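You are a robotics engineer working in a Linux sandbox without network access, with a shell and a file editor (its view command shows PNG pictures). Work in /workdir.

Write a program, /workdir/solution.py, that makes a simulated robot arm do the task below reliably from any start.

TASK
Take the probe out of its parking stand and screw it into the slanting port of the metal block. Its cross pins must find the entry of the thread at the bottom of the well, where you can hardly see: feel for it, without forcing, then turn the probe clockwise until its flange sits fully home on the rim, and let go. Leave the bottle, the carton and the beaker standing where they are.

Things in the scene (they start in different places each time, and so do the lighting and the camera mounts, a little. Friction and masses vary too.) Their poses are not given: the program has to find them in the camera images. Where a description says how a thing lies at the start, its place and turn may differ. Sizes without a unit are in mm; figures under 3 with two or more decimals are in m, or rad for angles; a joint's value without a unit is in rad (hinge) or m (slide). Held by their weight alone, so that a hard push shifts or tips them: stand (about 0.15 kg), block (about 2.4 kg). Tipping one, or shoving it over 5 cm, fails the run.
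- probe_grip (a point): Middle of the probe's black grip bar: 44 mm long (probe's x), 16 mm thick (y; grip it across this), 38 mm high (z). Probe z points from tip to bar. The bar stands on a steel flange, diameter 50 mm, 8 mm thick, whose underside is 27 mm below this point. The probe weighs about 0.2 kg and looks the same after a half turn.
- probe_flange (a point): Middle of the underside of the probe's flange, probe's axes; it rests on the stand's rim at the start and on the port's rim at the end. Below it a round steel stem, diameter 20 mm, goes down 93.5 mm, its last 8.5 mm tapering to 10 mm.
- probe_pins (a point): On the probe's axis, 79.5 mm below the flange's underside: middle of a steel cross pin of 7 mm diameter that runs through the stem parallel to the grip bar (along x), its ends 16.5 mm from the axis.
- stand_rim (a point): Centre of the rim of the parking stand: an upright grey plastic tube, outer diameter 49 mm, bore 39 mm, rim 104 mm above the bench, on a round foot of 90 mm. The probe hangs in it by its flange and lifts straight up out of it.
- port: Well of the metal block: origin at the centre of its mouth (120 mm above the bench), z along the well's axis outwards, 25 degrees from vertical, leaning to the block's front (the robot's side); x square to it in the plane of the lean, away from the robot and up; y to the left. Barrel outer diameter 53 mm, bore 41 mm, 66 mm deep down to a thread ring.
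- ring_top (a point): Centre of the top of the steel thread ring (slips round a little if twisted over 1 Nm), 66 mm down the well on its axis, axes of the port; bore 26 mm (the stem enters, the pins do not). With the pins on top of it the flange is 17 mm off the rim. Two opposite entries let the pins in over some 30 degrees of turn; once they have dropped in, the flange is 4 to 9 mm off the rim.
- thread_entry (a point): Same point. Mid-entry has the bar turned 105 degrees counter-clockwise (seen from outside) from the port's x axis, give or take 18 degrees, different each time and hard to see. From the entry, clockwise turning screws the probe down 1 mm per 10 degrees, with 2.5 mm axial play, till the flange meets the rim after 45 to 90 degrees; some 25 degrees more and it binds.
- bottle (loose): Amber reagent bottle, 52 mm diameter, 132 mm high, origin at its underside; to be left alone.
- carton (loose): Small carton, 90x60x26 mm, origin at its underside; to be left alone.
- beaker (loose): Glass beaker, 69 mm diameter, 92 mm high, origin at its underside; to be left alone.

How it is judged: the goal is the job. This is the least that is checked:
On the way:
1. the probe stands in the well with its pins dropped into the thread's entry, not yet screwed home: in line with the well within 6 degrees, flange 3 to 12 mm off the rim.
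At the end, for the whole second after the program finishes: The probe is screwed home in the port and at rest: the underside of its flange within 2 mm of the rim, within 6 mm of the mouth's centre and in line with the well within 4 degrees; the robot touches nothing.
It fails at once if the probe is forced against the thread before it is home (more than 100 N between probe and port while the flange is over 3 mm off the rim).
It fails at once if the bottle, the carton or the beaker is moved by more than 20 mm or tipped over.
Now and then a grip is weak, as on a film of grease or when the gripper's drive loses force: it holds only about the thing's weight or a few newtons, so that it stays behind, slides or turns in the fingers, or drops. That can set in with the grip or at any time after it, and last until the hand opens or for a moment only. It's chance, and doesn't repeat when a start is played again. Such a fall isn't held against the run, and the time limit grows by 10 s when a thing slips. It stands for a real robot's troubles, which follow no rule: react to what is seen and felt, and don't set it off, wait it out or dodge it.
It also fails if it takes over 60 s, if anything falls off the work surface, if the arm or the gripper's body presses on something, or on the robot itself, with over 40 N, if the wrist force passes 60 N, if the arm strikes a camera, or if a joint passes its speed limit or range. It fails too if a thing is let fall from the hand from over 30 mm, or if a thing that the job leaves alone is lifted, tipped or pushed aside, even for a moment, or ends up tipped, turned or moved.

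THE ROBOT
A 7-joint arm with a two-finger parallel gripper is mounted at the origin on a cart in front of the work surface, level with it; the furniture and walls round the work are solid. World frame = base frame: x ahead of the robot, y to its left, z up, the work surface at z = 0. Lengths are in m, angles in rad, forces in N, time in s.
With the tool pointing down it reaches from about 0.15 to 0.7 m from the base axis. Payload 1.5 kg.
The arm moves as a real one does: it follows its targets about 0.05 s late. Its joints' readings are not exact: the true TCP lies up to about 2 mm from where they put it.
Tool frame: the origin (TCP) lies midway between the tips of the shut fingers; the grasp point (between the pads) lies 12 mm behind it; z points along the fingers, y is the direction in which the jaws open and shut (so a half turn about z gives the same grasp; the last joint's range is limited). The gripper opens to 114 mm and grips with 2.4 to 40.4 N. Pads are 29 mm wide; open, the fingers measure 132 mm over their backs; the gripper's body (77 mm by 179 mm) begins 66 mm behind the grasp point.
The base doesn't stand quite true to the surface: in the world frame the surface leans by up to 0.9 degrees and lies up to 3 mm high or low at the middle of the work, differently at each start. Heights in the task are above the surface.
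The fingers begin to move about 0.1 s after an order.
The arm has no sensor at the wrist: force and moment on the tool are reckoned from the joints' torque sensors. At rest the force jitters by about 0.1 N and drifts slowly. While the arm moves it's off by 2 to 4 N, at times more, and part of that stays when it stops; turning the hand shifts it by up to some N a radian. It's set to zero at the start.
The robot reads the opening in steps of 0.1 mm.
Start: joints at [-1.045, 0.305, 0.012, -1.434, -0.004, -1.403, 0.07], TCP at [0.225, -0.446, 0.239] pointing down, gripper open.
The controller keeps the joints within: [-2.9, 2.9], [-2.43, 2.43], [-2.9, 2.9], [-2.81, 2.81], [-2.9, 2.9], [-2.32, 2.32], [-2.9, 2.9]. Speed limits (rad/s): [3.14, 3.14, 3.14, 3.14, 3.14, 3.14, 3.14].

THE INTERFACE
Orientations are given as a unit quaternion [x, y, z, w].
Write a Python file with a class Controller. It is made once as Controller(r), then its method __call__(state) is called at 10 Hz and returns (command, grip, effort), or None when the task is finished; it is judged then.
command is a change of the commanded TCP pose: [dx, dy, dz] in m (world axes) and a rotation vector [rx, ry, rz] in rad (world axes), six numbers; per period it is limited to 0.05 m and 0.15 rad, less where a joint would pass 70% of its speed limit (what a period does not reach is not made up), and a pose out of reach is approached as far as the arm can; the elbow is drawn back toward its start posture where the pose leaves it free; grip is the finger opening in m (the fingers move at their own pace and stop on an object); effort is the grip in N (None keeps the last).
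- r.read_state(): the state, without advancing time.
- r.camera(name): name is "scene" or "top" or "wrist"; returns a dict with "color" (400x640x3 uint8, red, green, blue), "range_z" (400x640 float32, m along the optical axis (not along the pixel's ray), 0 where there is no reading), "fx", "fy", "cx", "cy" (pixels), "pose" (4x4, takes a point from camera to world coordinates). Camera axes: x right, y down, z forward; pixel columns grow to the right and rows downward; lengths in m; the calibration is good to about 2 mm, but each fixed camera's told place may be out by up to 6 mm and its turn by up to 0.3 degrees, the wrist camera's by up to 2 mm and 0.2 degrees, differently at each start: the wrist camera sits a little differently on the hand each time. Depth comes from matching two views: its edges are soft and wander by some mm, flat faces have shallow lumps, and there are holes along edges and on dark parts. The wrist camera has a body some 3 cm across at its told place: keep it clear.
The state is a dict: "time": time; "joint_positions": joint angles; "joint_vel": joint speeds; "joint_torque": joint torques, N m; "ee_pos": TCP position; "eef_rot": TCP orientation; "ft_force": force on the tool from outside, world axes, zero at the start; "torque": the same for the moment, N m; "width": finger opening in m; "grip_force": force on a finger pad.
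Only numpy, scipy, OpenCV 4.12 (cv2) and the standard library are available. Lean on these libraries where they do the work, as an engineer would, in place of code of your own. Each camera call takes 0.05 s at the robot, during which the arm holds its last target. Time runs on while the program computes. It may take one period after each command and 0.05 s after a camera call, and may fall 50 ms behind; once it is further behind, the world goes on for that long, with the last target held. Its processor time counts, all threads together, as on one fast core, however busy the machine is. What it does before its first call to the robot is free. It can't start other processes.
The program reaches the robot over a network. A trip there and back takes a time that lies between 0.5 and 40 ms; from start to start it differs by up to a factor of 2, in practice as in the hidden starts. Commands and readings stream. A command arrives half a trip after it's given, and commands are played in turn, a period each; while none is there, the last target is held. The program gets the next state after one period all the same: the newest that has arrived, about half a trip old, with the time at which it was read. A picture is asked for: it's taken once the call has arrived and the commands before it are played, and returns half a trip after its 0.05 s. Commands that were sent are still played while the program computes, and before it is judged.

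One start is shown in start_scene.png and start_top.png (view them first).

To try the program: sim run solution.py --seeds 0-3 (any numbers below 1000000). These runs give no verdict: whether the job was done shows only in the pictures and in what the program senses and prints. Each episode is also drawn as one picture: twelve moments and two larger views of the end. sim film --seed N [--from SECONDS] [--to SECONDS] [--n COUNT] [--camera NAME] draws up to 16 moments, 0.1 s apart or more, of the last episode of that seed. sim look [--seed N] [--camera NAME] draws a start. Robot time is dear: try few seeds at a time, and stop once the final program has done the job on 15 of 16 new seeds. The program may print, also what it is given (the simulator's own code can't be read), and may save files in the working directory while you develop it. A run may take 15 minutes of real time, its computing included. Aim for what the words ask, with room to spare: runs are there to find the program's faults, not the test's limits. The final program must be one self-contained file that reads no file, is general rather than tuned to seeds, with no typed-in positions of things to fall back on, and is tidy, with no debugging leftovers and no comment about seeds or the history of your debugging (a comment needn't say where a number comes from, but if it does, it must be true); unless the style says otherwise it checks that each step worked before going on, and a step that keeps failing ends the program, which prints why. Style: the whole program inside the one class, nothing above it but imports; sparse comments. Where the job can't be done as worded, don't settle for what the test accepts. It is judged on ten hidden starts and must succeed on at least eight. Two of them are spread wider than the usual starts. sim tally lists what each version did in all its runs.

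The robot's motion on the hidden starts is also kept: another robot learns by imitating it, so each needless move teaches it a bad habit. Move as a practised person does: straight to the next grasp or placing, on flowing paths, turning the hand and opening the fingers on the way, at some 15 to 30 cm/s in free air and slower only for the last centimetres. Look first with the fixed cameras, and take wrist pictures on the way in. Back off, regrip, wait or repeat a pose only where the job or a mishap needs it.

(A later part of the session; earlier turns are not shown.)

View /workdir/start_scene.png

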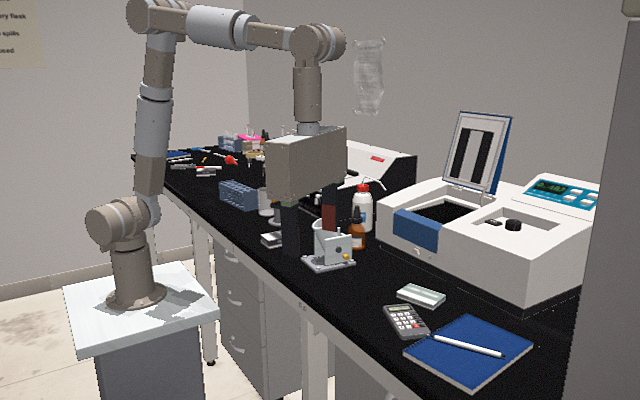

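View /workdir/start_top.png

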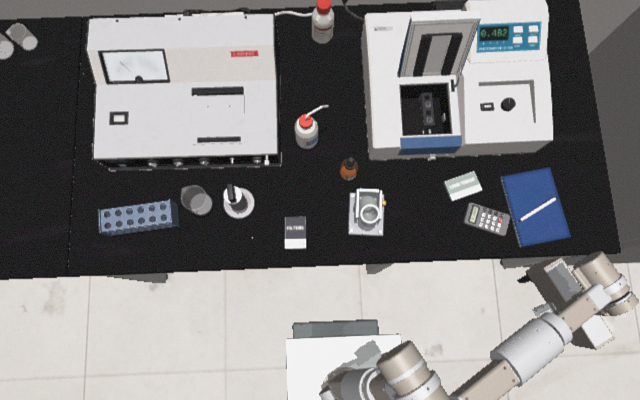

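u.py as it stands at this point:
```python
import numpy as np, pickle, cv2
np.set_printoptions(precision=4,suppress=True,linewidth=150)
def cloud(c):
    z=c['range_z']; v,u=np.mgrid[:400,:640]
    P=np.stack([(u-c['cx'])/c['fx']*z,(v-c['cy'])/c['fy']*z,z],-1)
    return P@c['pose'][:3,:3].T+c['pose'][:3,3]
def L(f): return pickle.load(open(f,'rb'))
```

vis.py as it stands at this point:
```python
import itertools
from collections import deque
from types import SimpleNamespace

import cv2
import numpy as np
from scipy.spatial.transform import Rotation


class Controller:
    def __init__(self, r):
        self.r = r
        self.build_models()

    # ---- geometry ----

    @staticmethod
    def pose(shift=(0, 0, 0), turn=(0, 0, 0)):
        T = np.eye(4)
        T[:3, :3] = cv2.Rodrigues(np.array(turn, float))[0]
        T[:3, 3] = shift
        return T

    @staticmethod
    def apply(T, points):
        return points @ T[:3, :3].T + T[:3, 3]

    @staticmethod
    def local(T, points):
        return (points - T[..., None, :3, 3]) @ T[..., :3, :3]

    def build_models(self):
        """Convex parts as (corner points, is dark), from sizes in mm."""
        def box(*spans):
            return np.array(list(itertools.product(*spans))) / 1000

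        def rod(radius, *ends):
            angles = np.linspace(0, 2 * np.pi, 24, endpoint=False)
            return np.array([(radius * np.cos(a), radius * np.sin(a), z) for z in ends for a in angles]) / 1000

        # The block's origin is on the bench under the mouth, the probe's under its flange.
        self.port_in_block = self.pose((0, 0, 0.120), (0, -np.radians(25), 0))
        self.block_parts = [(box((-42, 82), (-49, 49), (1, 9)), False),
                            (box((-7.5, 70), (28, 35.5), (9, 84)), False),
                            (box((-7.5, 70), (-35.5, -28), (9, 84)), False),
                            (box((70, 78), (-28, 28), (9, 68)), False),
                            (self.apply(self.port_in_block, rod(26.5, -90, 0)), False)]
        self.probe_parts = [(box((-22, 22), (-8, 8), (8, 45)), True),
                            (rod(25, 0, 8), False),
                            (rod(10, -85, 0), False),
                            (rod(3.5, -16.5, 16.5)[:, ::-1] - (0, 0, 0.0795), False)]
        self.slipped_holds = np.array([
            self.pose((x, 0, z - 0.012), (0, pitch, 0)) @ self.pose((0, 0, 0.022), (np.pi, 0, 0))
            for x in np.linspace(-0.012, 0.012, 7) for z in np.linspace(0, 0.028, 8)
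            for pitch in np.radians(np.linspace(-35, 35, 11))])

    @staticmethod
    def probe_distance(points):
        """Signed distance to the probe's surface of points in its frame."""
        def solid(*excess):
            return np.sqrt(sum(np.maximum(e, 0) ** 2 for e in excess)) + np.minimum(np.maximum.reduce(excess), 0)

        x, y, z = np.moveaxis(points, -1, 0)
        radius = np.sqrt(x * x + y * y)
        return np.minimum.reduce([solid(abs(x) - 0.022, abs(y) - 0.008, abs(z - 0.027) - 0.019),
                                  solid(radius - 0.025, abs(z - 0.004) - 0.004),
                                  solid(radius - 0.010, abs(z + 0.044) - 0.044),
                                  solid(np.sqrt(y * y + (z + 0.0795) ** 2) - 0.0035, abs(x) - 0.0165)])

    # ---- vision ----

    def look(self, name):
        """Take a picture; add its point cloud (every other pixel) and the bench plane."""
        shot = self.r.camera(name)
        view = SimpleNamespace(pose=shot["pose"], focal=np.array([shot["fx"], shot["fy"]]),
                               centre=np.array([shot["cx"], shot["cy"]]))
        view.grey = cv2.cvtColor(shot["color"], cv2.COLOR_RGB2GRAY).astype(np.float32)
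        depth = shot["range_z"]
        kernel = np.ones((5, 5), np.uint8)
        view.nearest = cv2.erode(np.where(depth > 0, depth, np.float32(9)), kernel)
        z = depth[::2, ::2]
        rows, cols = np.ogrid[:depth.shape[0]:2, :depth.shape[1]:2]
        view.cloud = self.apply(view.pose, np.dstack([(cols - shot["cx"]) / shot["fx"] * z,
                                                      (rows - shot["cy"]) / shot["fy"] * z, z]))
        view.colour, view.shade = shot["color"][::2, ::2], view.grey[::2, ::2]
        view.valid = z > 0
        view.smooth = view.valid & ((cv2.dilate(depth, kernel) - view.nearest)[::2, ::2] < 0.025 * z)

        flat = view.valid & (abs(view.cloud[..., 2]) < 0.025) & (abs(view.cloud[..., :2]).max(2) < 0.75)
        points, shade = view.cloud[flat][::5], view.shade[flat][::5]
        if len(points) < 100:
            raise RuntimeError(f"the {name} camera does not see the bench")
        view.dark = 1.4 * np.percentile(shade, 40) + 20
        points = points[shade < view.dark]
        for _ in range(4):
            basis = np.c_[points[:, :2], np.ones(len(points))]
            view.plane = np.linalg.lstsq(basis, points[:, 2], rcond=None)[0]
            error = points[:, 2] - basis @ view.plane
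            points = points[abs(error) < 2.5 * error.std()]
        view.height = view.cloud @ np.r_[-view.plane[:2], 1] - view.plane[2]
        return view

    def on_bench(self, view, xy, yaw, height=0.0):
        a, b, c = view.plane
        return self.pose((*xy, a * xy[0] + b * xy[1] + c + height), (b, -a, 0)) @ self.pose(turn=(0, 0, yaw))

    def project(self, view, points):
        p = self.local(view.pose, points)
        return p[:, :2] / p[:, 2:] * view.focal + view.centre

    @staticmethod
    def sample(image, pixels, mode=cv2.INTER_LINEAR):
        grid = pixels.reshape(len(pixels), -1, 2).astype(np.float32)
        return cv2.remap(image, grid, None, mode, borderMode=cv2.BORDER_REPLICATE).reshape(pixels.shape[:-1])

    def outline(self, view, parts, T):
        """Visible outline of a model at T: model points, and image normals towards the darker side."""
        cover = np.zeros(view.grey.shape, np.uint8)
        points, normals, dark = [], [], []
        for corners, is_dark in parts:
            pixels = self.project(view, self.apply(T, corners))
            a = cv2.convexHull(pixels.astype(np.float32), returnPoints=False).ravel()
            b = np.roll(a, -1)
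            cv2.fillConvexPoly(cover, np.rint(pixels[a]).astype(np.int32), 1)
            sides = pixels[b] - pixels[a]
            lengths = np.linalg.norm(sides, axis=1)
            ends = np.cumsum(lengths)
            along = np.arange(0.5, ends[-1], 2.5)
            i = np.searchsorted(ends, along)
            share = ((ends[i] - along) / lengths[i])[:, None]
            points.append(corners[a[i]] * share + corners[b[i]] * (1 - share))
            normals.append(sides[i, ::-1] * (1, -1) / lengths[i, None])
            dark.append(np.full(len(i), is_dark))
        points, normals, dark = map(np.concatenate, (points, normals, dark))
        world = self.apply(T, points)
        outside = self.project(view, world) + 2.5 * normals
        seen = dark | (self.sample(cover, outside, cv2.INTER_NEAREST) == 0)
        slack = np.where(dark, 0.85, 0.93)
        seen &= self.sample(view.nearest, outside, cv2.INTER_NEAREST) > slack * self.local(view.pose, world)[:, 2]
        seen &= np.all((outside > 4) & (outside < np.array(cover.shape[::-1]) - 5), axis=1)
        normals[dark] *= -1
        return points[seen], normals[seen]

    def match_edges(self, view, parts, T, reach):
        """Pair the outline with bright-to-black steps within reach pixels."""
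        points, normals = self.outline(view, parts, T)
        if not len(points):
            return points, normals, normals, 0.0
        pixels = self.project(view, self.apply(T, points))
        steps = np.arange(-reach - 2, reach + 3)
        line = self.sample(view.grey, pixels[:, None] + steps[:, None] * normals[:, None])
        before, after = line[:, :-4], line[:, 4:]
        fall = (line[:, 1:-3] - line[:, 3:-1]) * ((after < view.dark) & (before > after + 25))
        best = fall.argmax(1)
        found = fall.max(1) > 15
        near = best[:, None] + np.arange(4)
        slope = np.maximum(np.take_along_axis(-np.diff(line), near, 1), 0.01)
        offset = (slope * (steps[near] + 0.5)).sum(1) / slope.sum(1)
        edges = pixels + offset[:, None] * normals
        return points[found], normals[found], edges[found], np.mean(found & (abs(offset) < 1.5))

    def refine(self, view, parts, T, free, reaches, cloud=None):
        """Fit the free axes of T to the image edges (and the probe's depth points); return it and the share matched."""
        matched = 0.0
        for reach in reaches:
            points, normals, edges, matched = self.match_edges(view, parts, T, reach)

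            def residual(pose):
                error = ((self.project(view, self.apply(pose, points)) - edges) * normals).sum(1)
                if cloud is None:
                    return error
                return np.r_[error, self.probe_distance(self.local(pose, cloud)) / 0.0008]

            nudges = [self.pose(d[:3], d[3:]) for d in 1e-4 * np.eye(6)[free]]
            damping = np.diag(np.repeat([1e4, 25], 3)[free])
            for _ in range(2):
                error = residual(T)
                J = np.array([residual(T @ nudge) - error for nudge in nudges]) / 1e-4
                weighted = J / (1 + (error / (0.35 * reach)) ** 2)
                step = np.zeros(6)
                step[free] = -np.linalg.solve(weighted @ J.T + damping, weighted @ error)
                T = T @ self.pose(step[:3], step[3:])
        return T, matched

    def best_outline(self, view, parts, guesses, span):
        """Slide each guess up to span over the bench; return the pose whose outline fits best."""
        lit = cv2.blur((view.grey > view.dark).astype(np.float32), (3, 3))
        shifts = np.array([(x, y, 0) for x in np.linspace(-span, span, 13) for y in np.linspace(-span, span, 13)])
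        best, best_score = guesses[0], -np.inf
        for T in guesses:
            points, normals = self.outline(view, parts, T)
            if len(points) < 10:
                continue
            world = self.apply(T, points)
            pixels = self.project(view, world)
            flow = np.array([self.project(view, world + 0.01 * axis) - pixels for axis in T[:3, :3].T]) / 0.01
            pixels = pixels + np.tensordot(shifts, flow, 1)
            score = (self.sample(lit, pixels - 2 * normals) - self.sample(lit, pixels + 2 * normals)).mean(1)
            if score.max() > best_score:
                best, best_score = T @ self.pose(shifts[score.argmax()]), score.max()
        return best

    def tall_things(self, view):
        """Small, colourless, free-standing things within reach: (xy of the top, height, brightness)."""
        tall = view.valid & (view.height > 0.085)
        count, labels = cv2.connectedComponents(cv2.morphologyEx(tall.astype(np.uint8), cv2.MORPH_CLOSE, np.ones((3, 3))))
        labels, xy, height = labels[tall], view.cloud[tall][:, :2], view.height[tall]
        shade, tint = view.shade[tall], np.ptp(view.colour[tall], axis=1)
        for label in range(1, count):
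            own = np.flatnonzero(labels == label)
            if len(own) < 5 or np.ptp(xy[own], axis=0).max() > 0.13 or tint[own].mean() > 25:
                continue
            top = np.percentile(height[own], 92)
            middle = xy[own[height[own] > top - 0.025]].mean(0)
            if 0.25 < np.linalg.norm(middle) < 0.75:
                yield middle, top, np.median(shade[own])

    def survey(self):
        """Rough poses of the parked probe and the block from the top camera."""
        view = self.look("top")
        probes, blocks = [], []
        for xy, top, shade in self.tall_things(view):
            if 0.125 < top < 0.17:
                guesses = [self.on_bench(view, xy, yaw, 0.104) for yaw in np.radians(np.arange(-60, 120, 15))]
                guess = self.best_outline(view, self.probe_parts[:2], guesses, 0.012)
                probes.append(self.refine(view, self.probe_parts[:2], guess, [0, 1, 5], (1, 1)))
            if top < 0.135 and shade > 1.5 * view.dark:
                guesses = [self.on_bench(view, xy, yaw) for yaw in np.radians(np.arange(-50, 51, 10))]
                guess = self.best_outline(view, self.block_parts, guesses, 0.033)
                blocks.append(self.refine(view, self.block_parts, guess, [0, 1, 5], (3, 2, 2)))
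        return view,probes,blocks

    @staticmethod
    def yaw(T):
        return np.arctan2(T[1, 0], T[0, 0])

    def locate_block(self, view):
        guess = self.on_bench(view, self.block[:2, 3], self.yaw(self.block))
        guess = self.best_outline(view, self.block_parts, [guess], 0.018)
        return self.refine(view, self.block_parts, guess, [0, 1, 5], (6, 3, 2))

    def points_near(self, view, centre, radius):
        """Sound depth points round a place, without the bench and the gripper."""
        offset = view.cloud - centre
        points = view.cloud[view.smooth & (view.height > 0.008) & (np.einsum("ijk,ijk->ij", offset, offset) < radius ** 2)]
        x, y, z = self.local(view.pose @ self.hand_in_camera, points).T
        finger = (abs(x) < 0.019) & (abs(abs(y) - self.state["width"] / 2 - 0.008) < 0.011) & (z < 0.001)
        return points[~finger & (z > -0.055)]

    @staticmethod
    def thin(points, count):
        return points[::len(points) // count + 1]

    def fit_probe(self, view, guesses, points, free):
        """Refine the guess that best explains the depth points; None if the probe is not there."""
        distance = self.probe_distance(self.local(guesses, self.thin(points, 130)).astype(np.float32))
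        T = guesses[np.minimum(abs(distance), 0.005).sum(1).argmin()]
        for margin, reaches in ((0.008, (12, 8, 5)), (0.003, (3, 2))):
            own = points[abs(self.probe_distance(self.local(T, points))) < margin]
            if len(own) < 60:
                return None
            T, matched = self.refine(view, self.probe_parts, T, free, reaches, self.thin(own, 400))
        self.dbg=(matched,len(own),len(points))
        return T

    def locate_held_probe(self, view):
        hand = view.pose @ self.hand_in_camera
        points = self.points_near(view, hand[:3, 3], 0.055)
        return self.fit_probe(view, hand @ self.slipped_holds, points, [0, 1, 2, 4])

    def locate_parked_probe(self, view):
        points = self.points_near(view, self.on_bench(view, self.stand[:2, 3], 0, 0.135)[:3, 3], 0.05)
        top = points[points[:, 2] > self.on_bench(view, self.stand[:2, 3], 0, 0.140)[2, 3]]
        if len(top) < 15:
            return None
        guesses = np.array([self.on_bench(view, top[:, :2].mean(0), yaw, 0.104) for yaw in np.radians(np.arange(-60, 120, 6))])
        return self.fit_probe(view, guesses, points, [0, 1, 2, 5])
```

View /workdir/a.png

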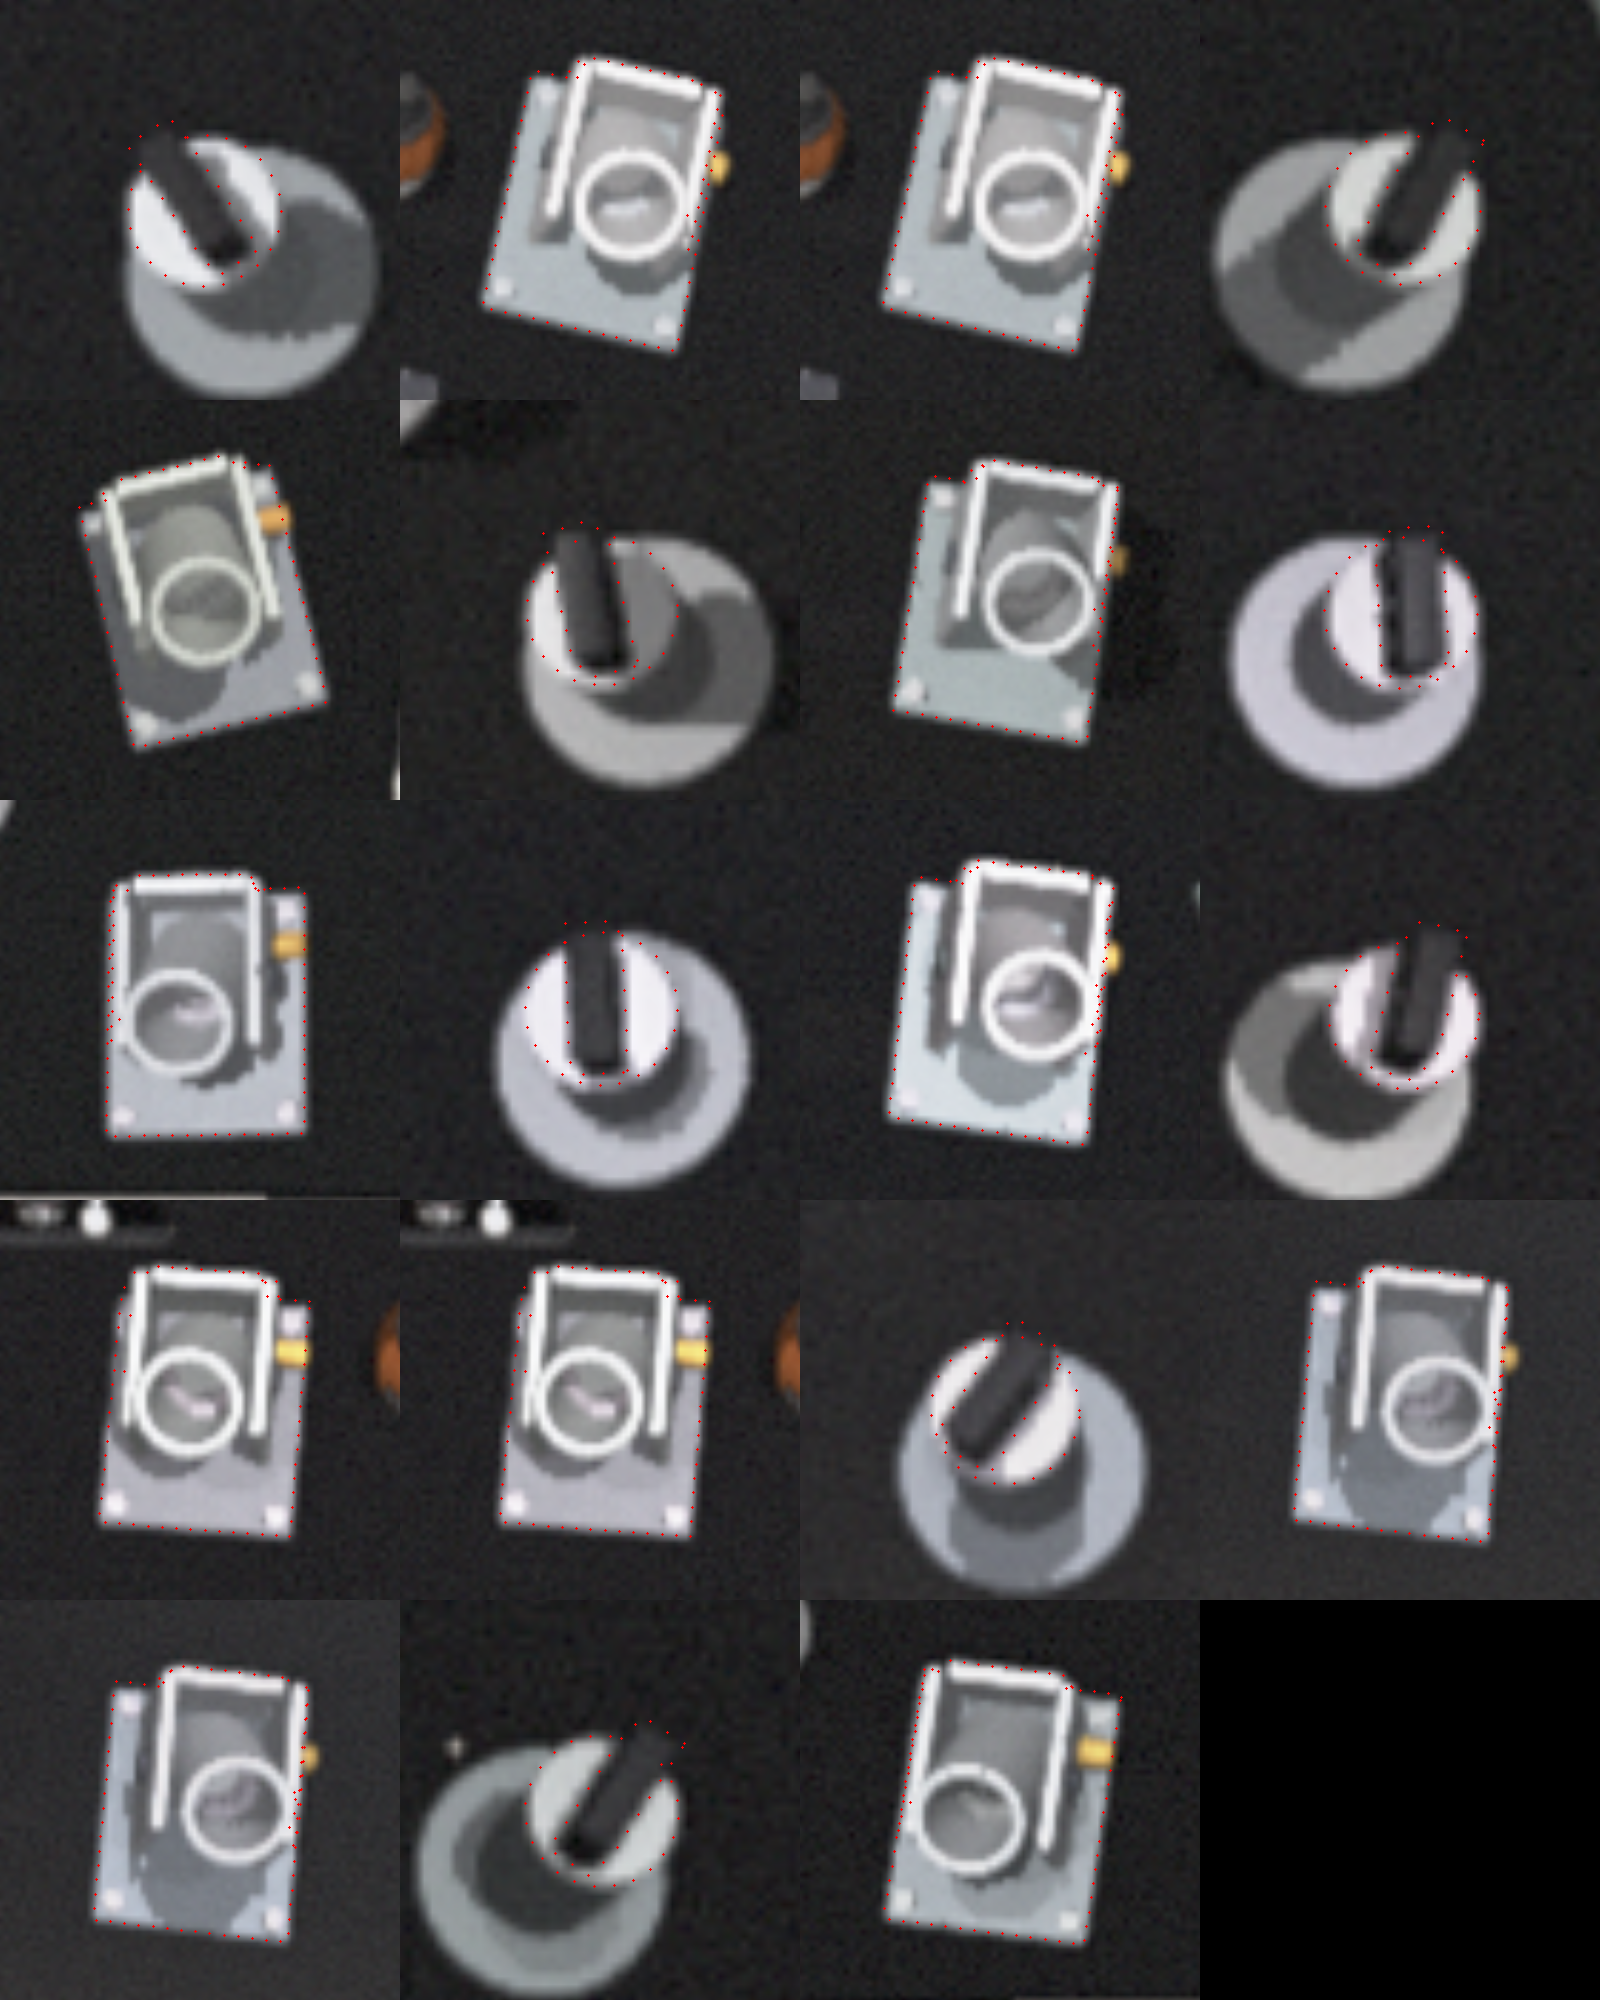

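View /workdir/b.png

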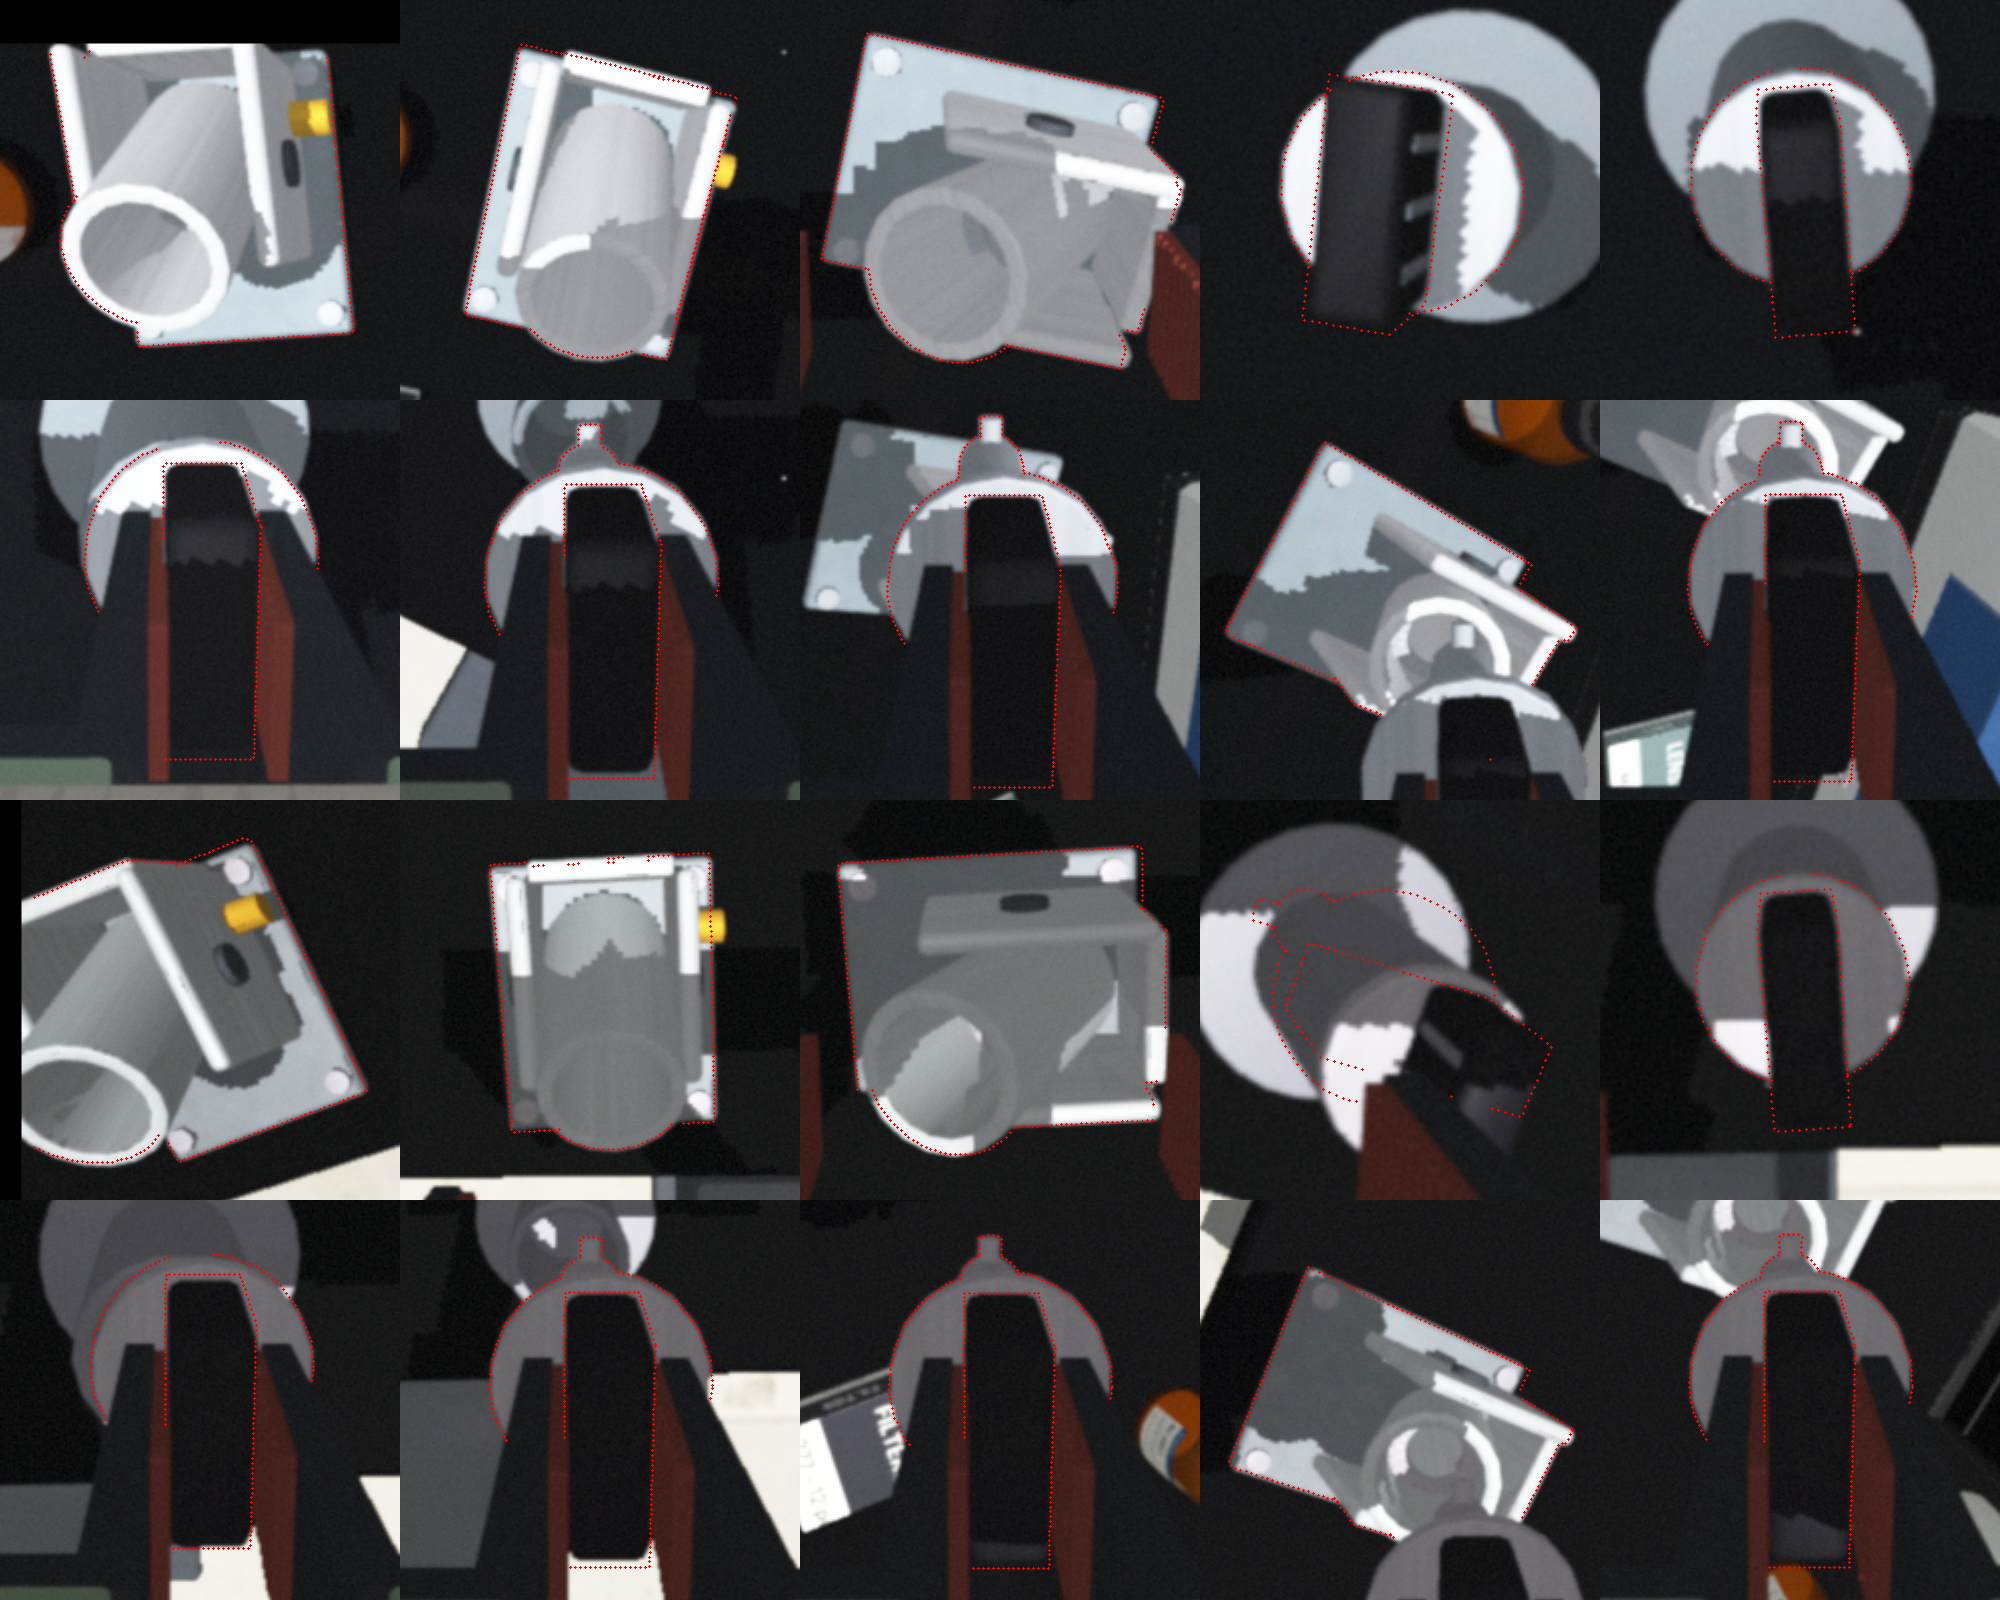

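```bash
cd /workdir; cat > mk.py <<'E'
s=open('vis.py').read()
s=s.replace('''class Controller:
    def __init__(self, r):
        self.r = r
        self.build_models()
''','''class Controller:
    """Takes the probe from its stand and screws it into the block's port.

    Poses are 4x4 matrices. In the well the probe is placed by its gap (flange to rim),
    its angle (bar from the port's x axis) and a sideways shift that yields to contact.
    """

    PERIOD = 0.1
    EFFORT = 40.0
    OPEN = 0.05
    FAST = 0.28
    TURN_RATE = 1.2
    STEM = 0.0935
    RING_GAP = 0.017
    FIRST_ANGLE = np.radians(115)
    PRESS = 5.0
    SNUG_TORQUE = 0.3

    class Failure(Exception):
        """The job cannot go on."""

    class Dropped(Exception):
        """The probe has left the fingers."""

    def __init__(self, r):
        self.r = r
        cv2.setNumThreads(1)
        self.build_models()
        self.full_hold = self.pose((0, 0, 0.0115), (np.pi, 0, 0))
        self.hold = self.full_hold
        self.opening = self.OPEN
        self.holding = False
        self.trim = np.zeros(6)
        self.wrenches = deque(maxlen=5)
        self.job = self.run()

    def __call__(self, state):
        self.state = state
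        self.hand = self.pose(state["ee_pos"], Rotation.from_quat(state["eef_rot"]).as_rotvec())
        self.wrenches.append(np.r_[state["ft_force"], state["torque"]])
        try:
            return next(self.job, None)
        except self.Failure as failure:
            print("Stopped:", failure)
            return None

    # ---- the job ----

    def run(self):
        self.targets = deque([self.hand] * 3, maxlen=3)
        self.hand_in_camera = np.linalg.inv(self.r.camera("wrist")["pose"]) @ self.hand
        self.survey()
        yield from self.take_from_stand()
        yield from self.carry_to_port()
        yield from self.lower_to_ring()
        yield from self.find_entry()
        yield from self.screw_home()
        yield from self.let_go()

    def take_from_stand(self):
        def above(height):
            return lambda: self.hand_for(self.stand @ self.pose((0, 0, height)))

        def aim():
            self.stand = self.locate_parked_probe(self.look("wrist"))

        yield from self.travel((above(0.135), self.FAST), (above(0.075), 0.2), aim, (above(0.02), 0.15), (above(0), 0.07))
        yield from self.close()

    def close(self):
        self.opening = 0.0
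        for _ in range(15):
            yield self.command(self.targets[-1])
            if self.state["width"] < 0.018:
                break
        self.holding = True

    def carry_to_port(self):
        self.angle, self.shift = self.FIRST_ANGLE, np.zeros(2)

        def aim():
            view = self.look("wrist")
            self.hold = np.linalg.inv(view.pose @ self.hand_in_camera) @ self.locate_held_probe(view)
            self.block, matched = self.locate_block(view)

        lifted = self.pose(0.16 * self.stand[:3, 2]) @ self.targets[-1]
        self.gap = 0.05
        yield from self.travel((lifted, 0.2), (self.in_well(self.STEM + 0.06), self.FAST),
                               (self.in_well(self.STEM + 0.03), 0.1), aim,
                               (lambda: self.in_well(self.STEM + 0.01), 0.08), (lambda: self.in_well(self.gap), 0.08))

    def lower_to_ring(self):
        while self.gap > 0.031:
            self.gap -= 0.004
            yield self.command(self.in_well(self.gap), free=True)
        self.zero = np.mean(self.wrenches, axis=0)
        while self.load()[2] < 3 and self.gap > 0.0:
            self.gap -= 0.002 if self.gap > 0.021 else 0.0008
            yield self.command(self.in_well(self.gap))

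    def find_entry(self):
        while self.felt_gap() > 0.011 and self.angle > np.radians(75):
            yield self.press(-np.radians(1.5))

    def screw_home(self):
        while self.angle > np.radians(-35) and self.load()[5] < 0.5:
            turn = np.radians(4 if self.felt_gap() > 0.001 else 2)
            self.gap -= 0.0003 * (self.felt_gap() > 0.001)
            yield self.press(-turn)

    def let_go(self):
        self.holding, self.opening = False, self.OPEN
        for _ in range(3):
            yield self.command(self.targets[-1])
        yield from self.travel((self.targets[-1] @ self.pose((0, 0, -0.07)), 0.15))

    # ---- touch ----

    @property
    def port(self):
        return self.block @ self.port_in_block

    def hand_for(self, probe):
        return probe @ np.linalg.inv(self.hold)

    def in_well(self, gap):
        return self.hand_for(self.port @ self.pose((*self.shift, gap), (0, 0, self.angle)))

    def felt_gap(self):
        return (np.linalg.inv(self.port) @ self.hand @ self.hold)[2, 3]

    def load(self):
        """Contact force and moment in the port's axes."""
        return ((self.wrenches[-1] - self.zero).reshape(2, 3) @ self.port[:3, :3]).ravel()

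    def press(self, turn):
        load = self.load()
        self.gap += np.clip((load[2] - self.PRESS) * 0.00006, -0.0005, 0.001)
        self.angle += turn
        return self.command(self.in_well(self.gap))

    # ---- motion ----

    @staticmethod
    def difference(a, b):
        """Shift and turn, in world axes, that take pose b to pose a."""
        return np.r_[a[:3, 3] - b[:3, 3], Rotation.from_matrix(a[:3, :3] @ b[:3, :3].T).as_rotvec()]

    def moved(self, T, step):
        result = self.pose(turn=step[3:]) @ T
        result[:3, 3] = T[:3, 3] + step[:3]
        return result

    def command(self, target, free=False):
        """One period's order. In free air it also trims the drift between ordered and measured pose."""
        step = self.difference(target, self.targets[-1])
        if free:
            last = self.difference(self.targets[-1], self.targets[-2])
            error = self.difference(self.moved(self.targets[-2], 0.25 * last), self.hand)
            for part, slow in ((slice(0, 3), 0.004), (slice(3, 6), 0.01)):
                step[part] += 0.3 * error[part] / (1 + (np.linalg.norm(last[part]) / slow / 2) ** 2)
        self.targets.append(target)
        return step, self.opening, self.EFFORT

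    def travel(self, *legs):
        """Flow through legs of (goal, speed), rounding the corners; a function among them is called in passing."""
        lead = self.targets[-1]
        steps = deque([np.zeros(6)] * 4, maxlen=4)

        def advance(step):
            steps.append(step)
            offsets = np.cumsum(list(steps)[:0:-1], axis=0).sum(0) / len(steps)
            return self.command(self.moved(lead, -offsets), free=True)

        for leg in legs:
            if callable(leg):
                leg()
                continue
            goal, speed = leg
            way = self.difference(goal() if callable(goal) else goal, lead)
            duration = max(np.linalg.norm(way[:3]) / speed, np.linalg.norm(way[3:]) / self.TURN_RATE)
            count = int(duration / self.PERIOD + 0.8) or 1
            for _ in range(count):
                lead = self.moved(lead, way / count)
                yield advance(way / count)
        for _ in range(len(steps) - 1):
            yield advance(np.zeros(6))
''')
s=s.replace('''        return view,probes,blocks
''','''        poses = []
        for name, fits, needed in (("probe", probes, 0.25), ("block", blocks, 0.5)):
            pose, matched = max(fits, key=lambda fit: fit[1], default=(None, 0))
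            if matched < needed:
                raise self.Failure(f"the top camera does not show the {name}")
            poses.append(pose)
        self.stand, self.block = poses
''').replace('RuntimeError','self.Failure').replace("(box((-22, 22), (-8, 8), (8, 45)), True)","(np.r_[box((-21.7, 21.7), (-7.8, 7.8), (8, 43)), box((-20, 20), (-6, 6), (46,))], True)")
open('solution.py','w').write(s)
E
python3 mk.py
cat > wrap.txt <<'E'


import pickle,time
Base=Controller
def sh(T): return None if T is None else np.r_[T[:3,3]*1e3,Rotation.from_matrix(T[:3,:3]).as_euler('xyz',degrees=True)].round(1).tolist()
class Rec:
    def __init__(s,r,o): s.r=r;s.o=o
    def camera(s,n):
        c=s.r.camera(n);s.o.pics.append((n,c,s.o.state))
        if n=='top' and not s.o.tag: s.o.tag='%.5f'%c['pose'][0,3];print('tag',s.o.tag)
        return c
class Logged(Base):
    def __init__(s,r):
        s.pics=[];s.log=[];s.tag=None;s.ph=None;s.cpu=0;s.phs=[]
        super().__init__(Rec(r,s))
    def inject(s,c,ph): return c
    def __call__(s,st):
        t=time.process_time();c=super().__call__(st);s.cpu=max(s.cpu,time.process_time()-t)
        g=s.job;n=[]
        while g is not None: n.append(g.__name__);g=g.gi_yieldfrom
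        ph='/'.join(x for x in n[1:] if x!='travel')
        e=dict(st=st,ph=ph,err=s.difference(s.targets[-2],s.hand))
        if hasattr(s,'gap'): e.update(gap=s.gap,felt=s.felt_gap(),ang=s.angle,shift=s.shift.copy())
        if hasattr(s,'zero'): e['load']=s.load()
        if ph!=s.ph: s.phs.append('%.1f %s'%(st['time'],ph.split('/')[-1])+(' [%.1f %.0f]'%(e['felt']*1e3,np.degrees(s.angle)) if 'felt' in e else ''));s.ph=ph
        s.log.append(e)
        if c is None:
            print(' | '.join(s.phs))
            print('hold',sh(s.hold),'block',sh(s.block),'stand',sh(s.stand),'cpu %.3f'%s.cpu)
            try:
                v=s.look('wrist');G=np.array([s.port@s.pose((0,0,z),(0,0,a)) for z in np.arange(0,.03,.004) for a in np.arange(0,3.14,.1)])
                T=s.fit_probe(v,G,s.points_near(v,s.apply(s.port,np.array([0,0,.035])),.042),[0,1,2,3,4,5]);print('END',sh(np.linalg.inv(s.port)@T))
            except Exception as x: print('END ?',x)
            pickle.dump((s.log,s.pics,dict(block=s.block,stand=s.stand,hic=s.hand_in_camera)),open('d/r_%s.pkl'%s.tag,'wb'))
            return None
        return s.inject(c,ph)
Controller=Logged
E
cat > go <<'E'
#!/bin/bash
cat solution.py wrap.txt $2 > dev.py; sim run dev.py --seeds $1 | grep -v drawn
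E
cat > lg.py <<'E'
from u import *
import sys
np.set_printoptions(precision=1,linewidth=200,floatmode='fixed')
for e in L(f'd/r_{sys.argv[1]}.pkl')[0]:
    s=e['st']
    if float(sys.argv[2])<=s['time']<=float(sys.argv[3]):
        print('%.1f'%s['time'],e['ph'][-9:],'g %.1f %.1f a %.0f'%(e['gap']*1e3,e['felt']*1e3,np.degrees(e['ang'])) if 'gap' in e else s['ee_pos']*1e3,'e',e['err'][:3]*1e3,'%.1f'%np.degrees(e['err'][5]),'F',e['load'][:3] if 'load' in e else s['ft_force'],'%.2f'%e['load'][5] if 'load' in e else '','w %.1f %.0f'%(s['width']*1e3,s['grip_force']))
E
chmod +x go; ./go 1-2
```

```text
seed 1: ran (15.93 s)
  peaks (forces smoothed over 0.04 s; joint_speed as a share of its limit): {'wrist_N': 9.98, 'joint_speed': 0.3}
  printed:
    tag 0.25726
    0.0 take_from_stand | 2.7 close | 3.2 carry_to_port [8.8 115] | 8.0 lower_to_ring [51.7 115] | 10.7 screw_home [7.9 111] | 13.5 let_go [0.8 3] | 14.6  [68.2 3]
    hold [2.0, -1.6, 11.0, 180.0, 0.3, 0.0] block [443.2, 117.0, 0.5, 0.0, 0.9, 13.0] stand [474.3, -215.2, 105.8, -0.4, 0.9, -29.3] cpu 0.050
    END [0.2, 2.5, 0.6, -1.4, 1.1, 7.8]
seed 2: ran (16.62 s)
  peaks (forces smoothed over 0.04 s; joint_speed as a share of its limit): {'wrist_N': 14.45, 'joint_speed': 0.7}
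  printed:
    tag 0.22264
    0.0 take_from_stand | 4.2 close | 4.7 carry_to_port [51.0 115] | 8.8 lower_to_ring [51.7 115] | 11.1 find_entry [11.0 114] | 11.2 screw_home [10.7 110] | 14.2 let_go [3.1 -7] | 15.2  [71.4 -7]
    hold [2.5, 0.1, 8.9, 180.0, 0.5, 0.0] block [500.5, -167.3, -5.9, 0.7, 0.0, -11.8] stand [434.8, 283.4, 104.0, 0.4, -0.1, 9.8] cpu 0.054
    END [-0.8, -1.6, 1.9, 1.5, -0.0, -0.5]
2 run
```

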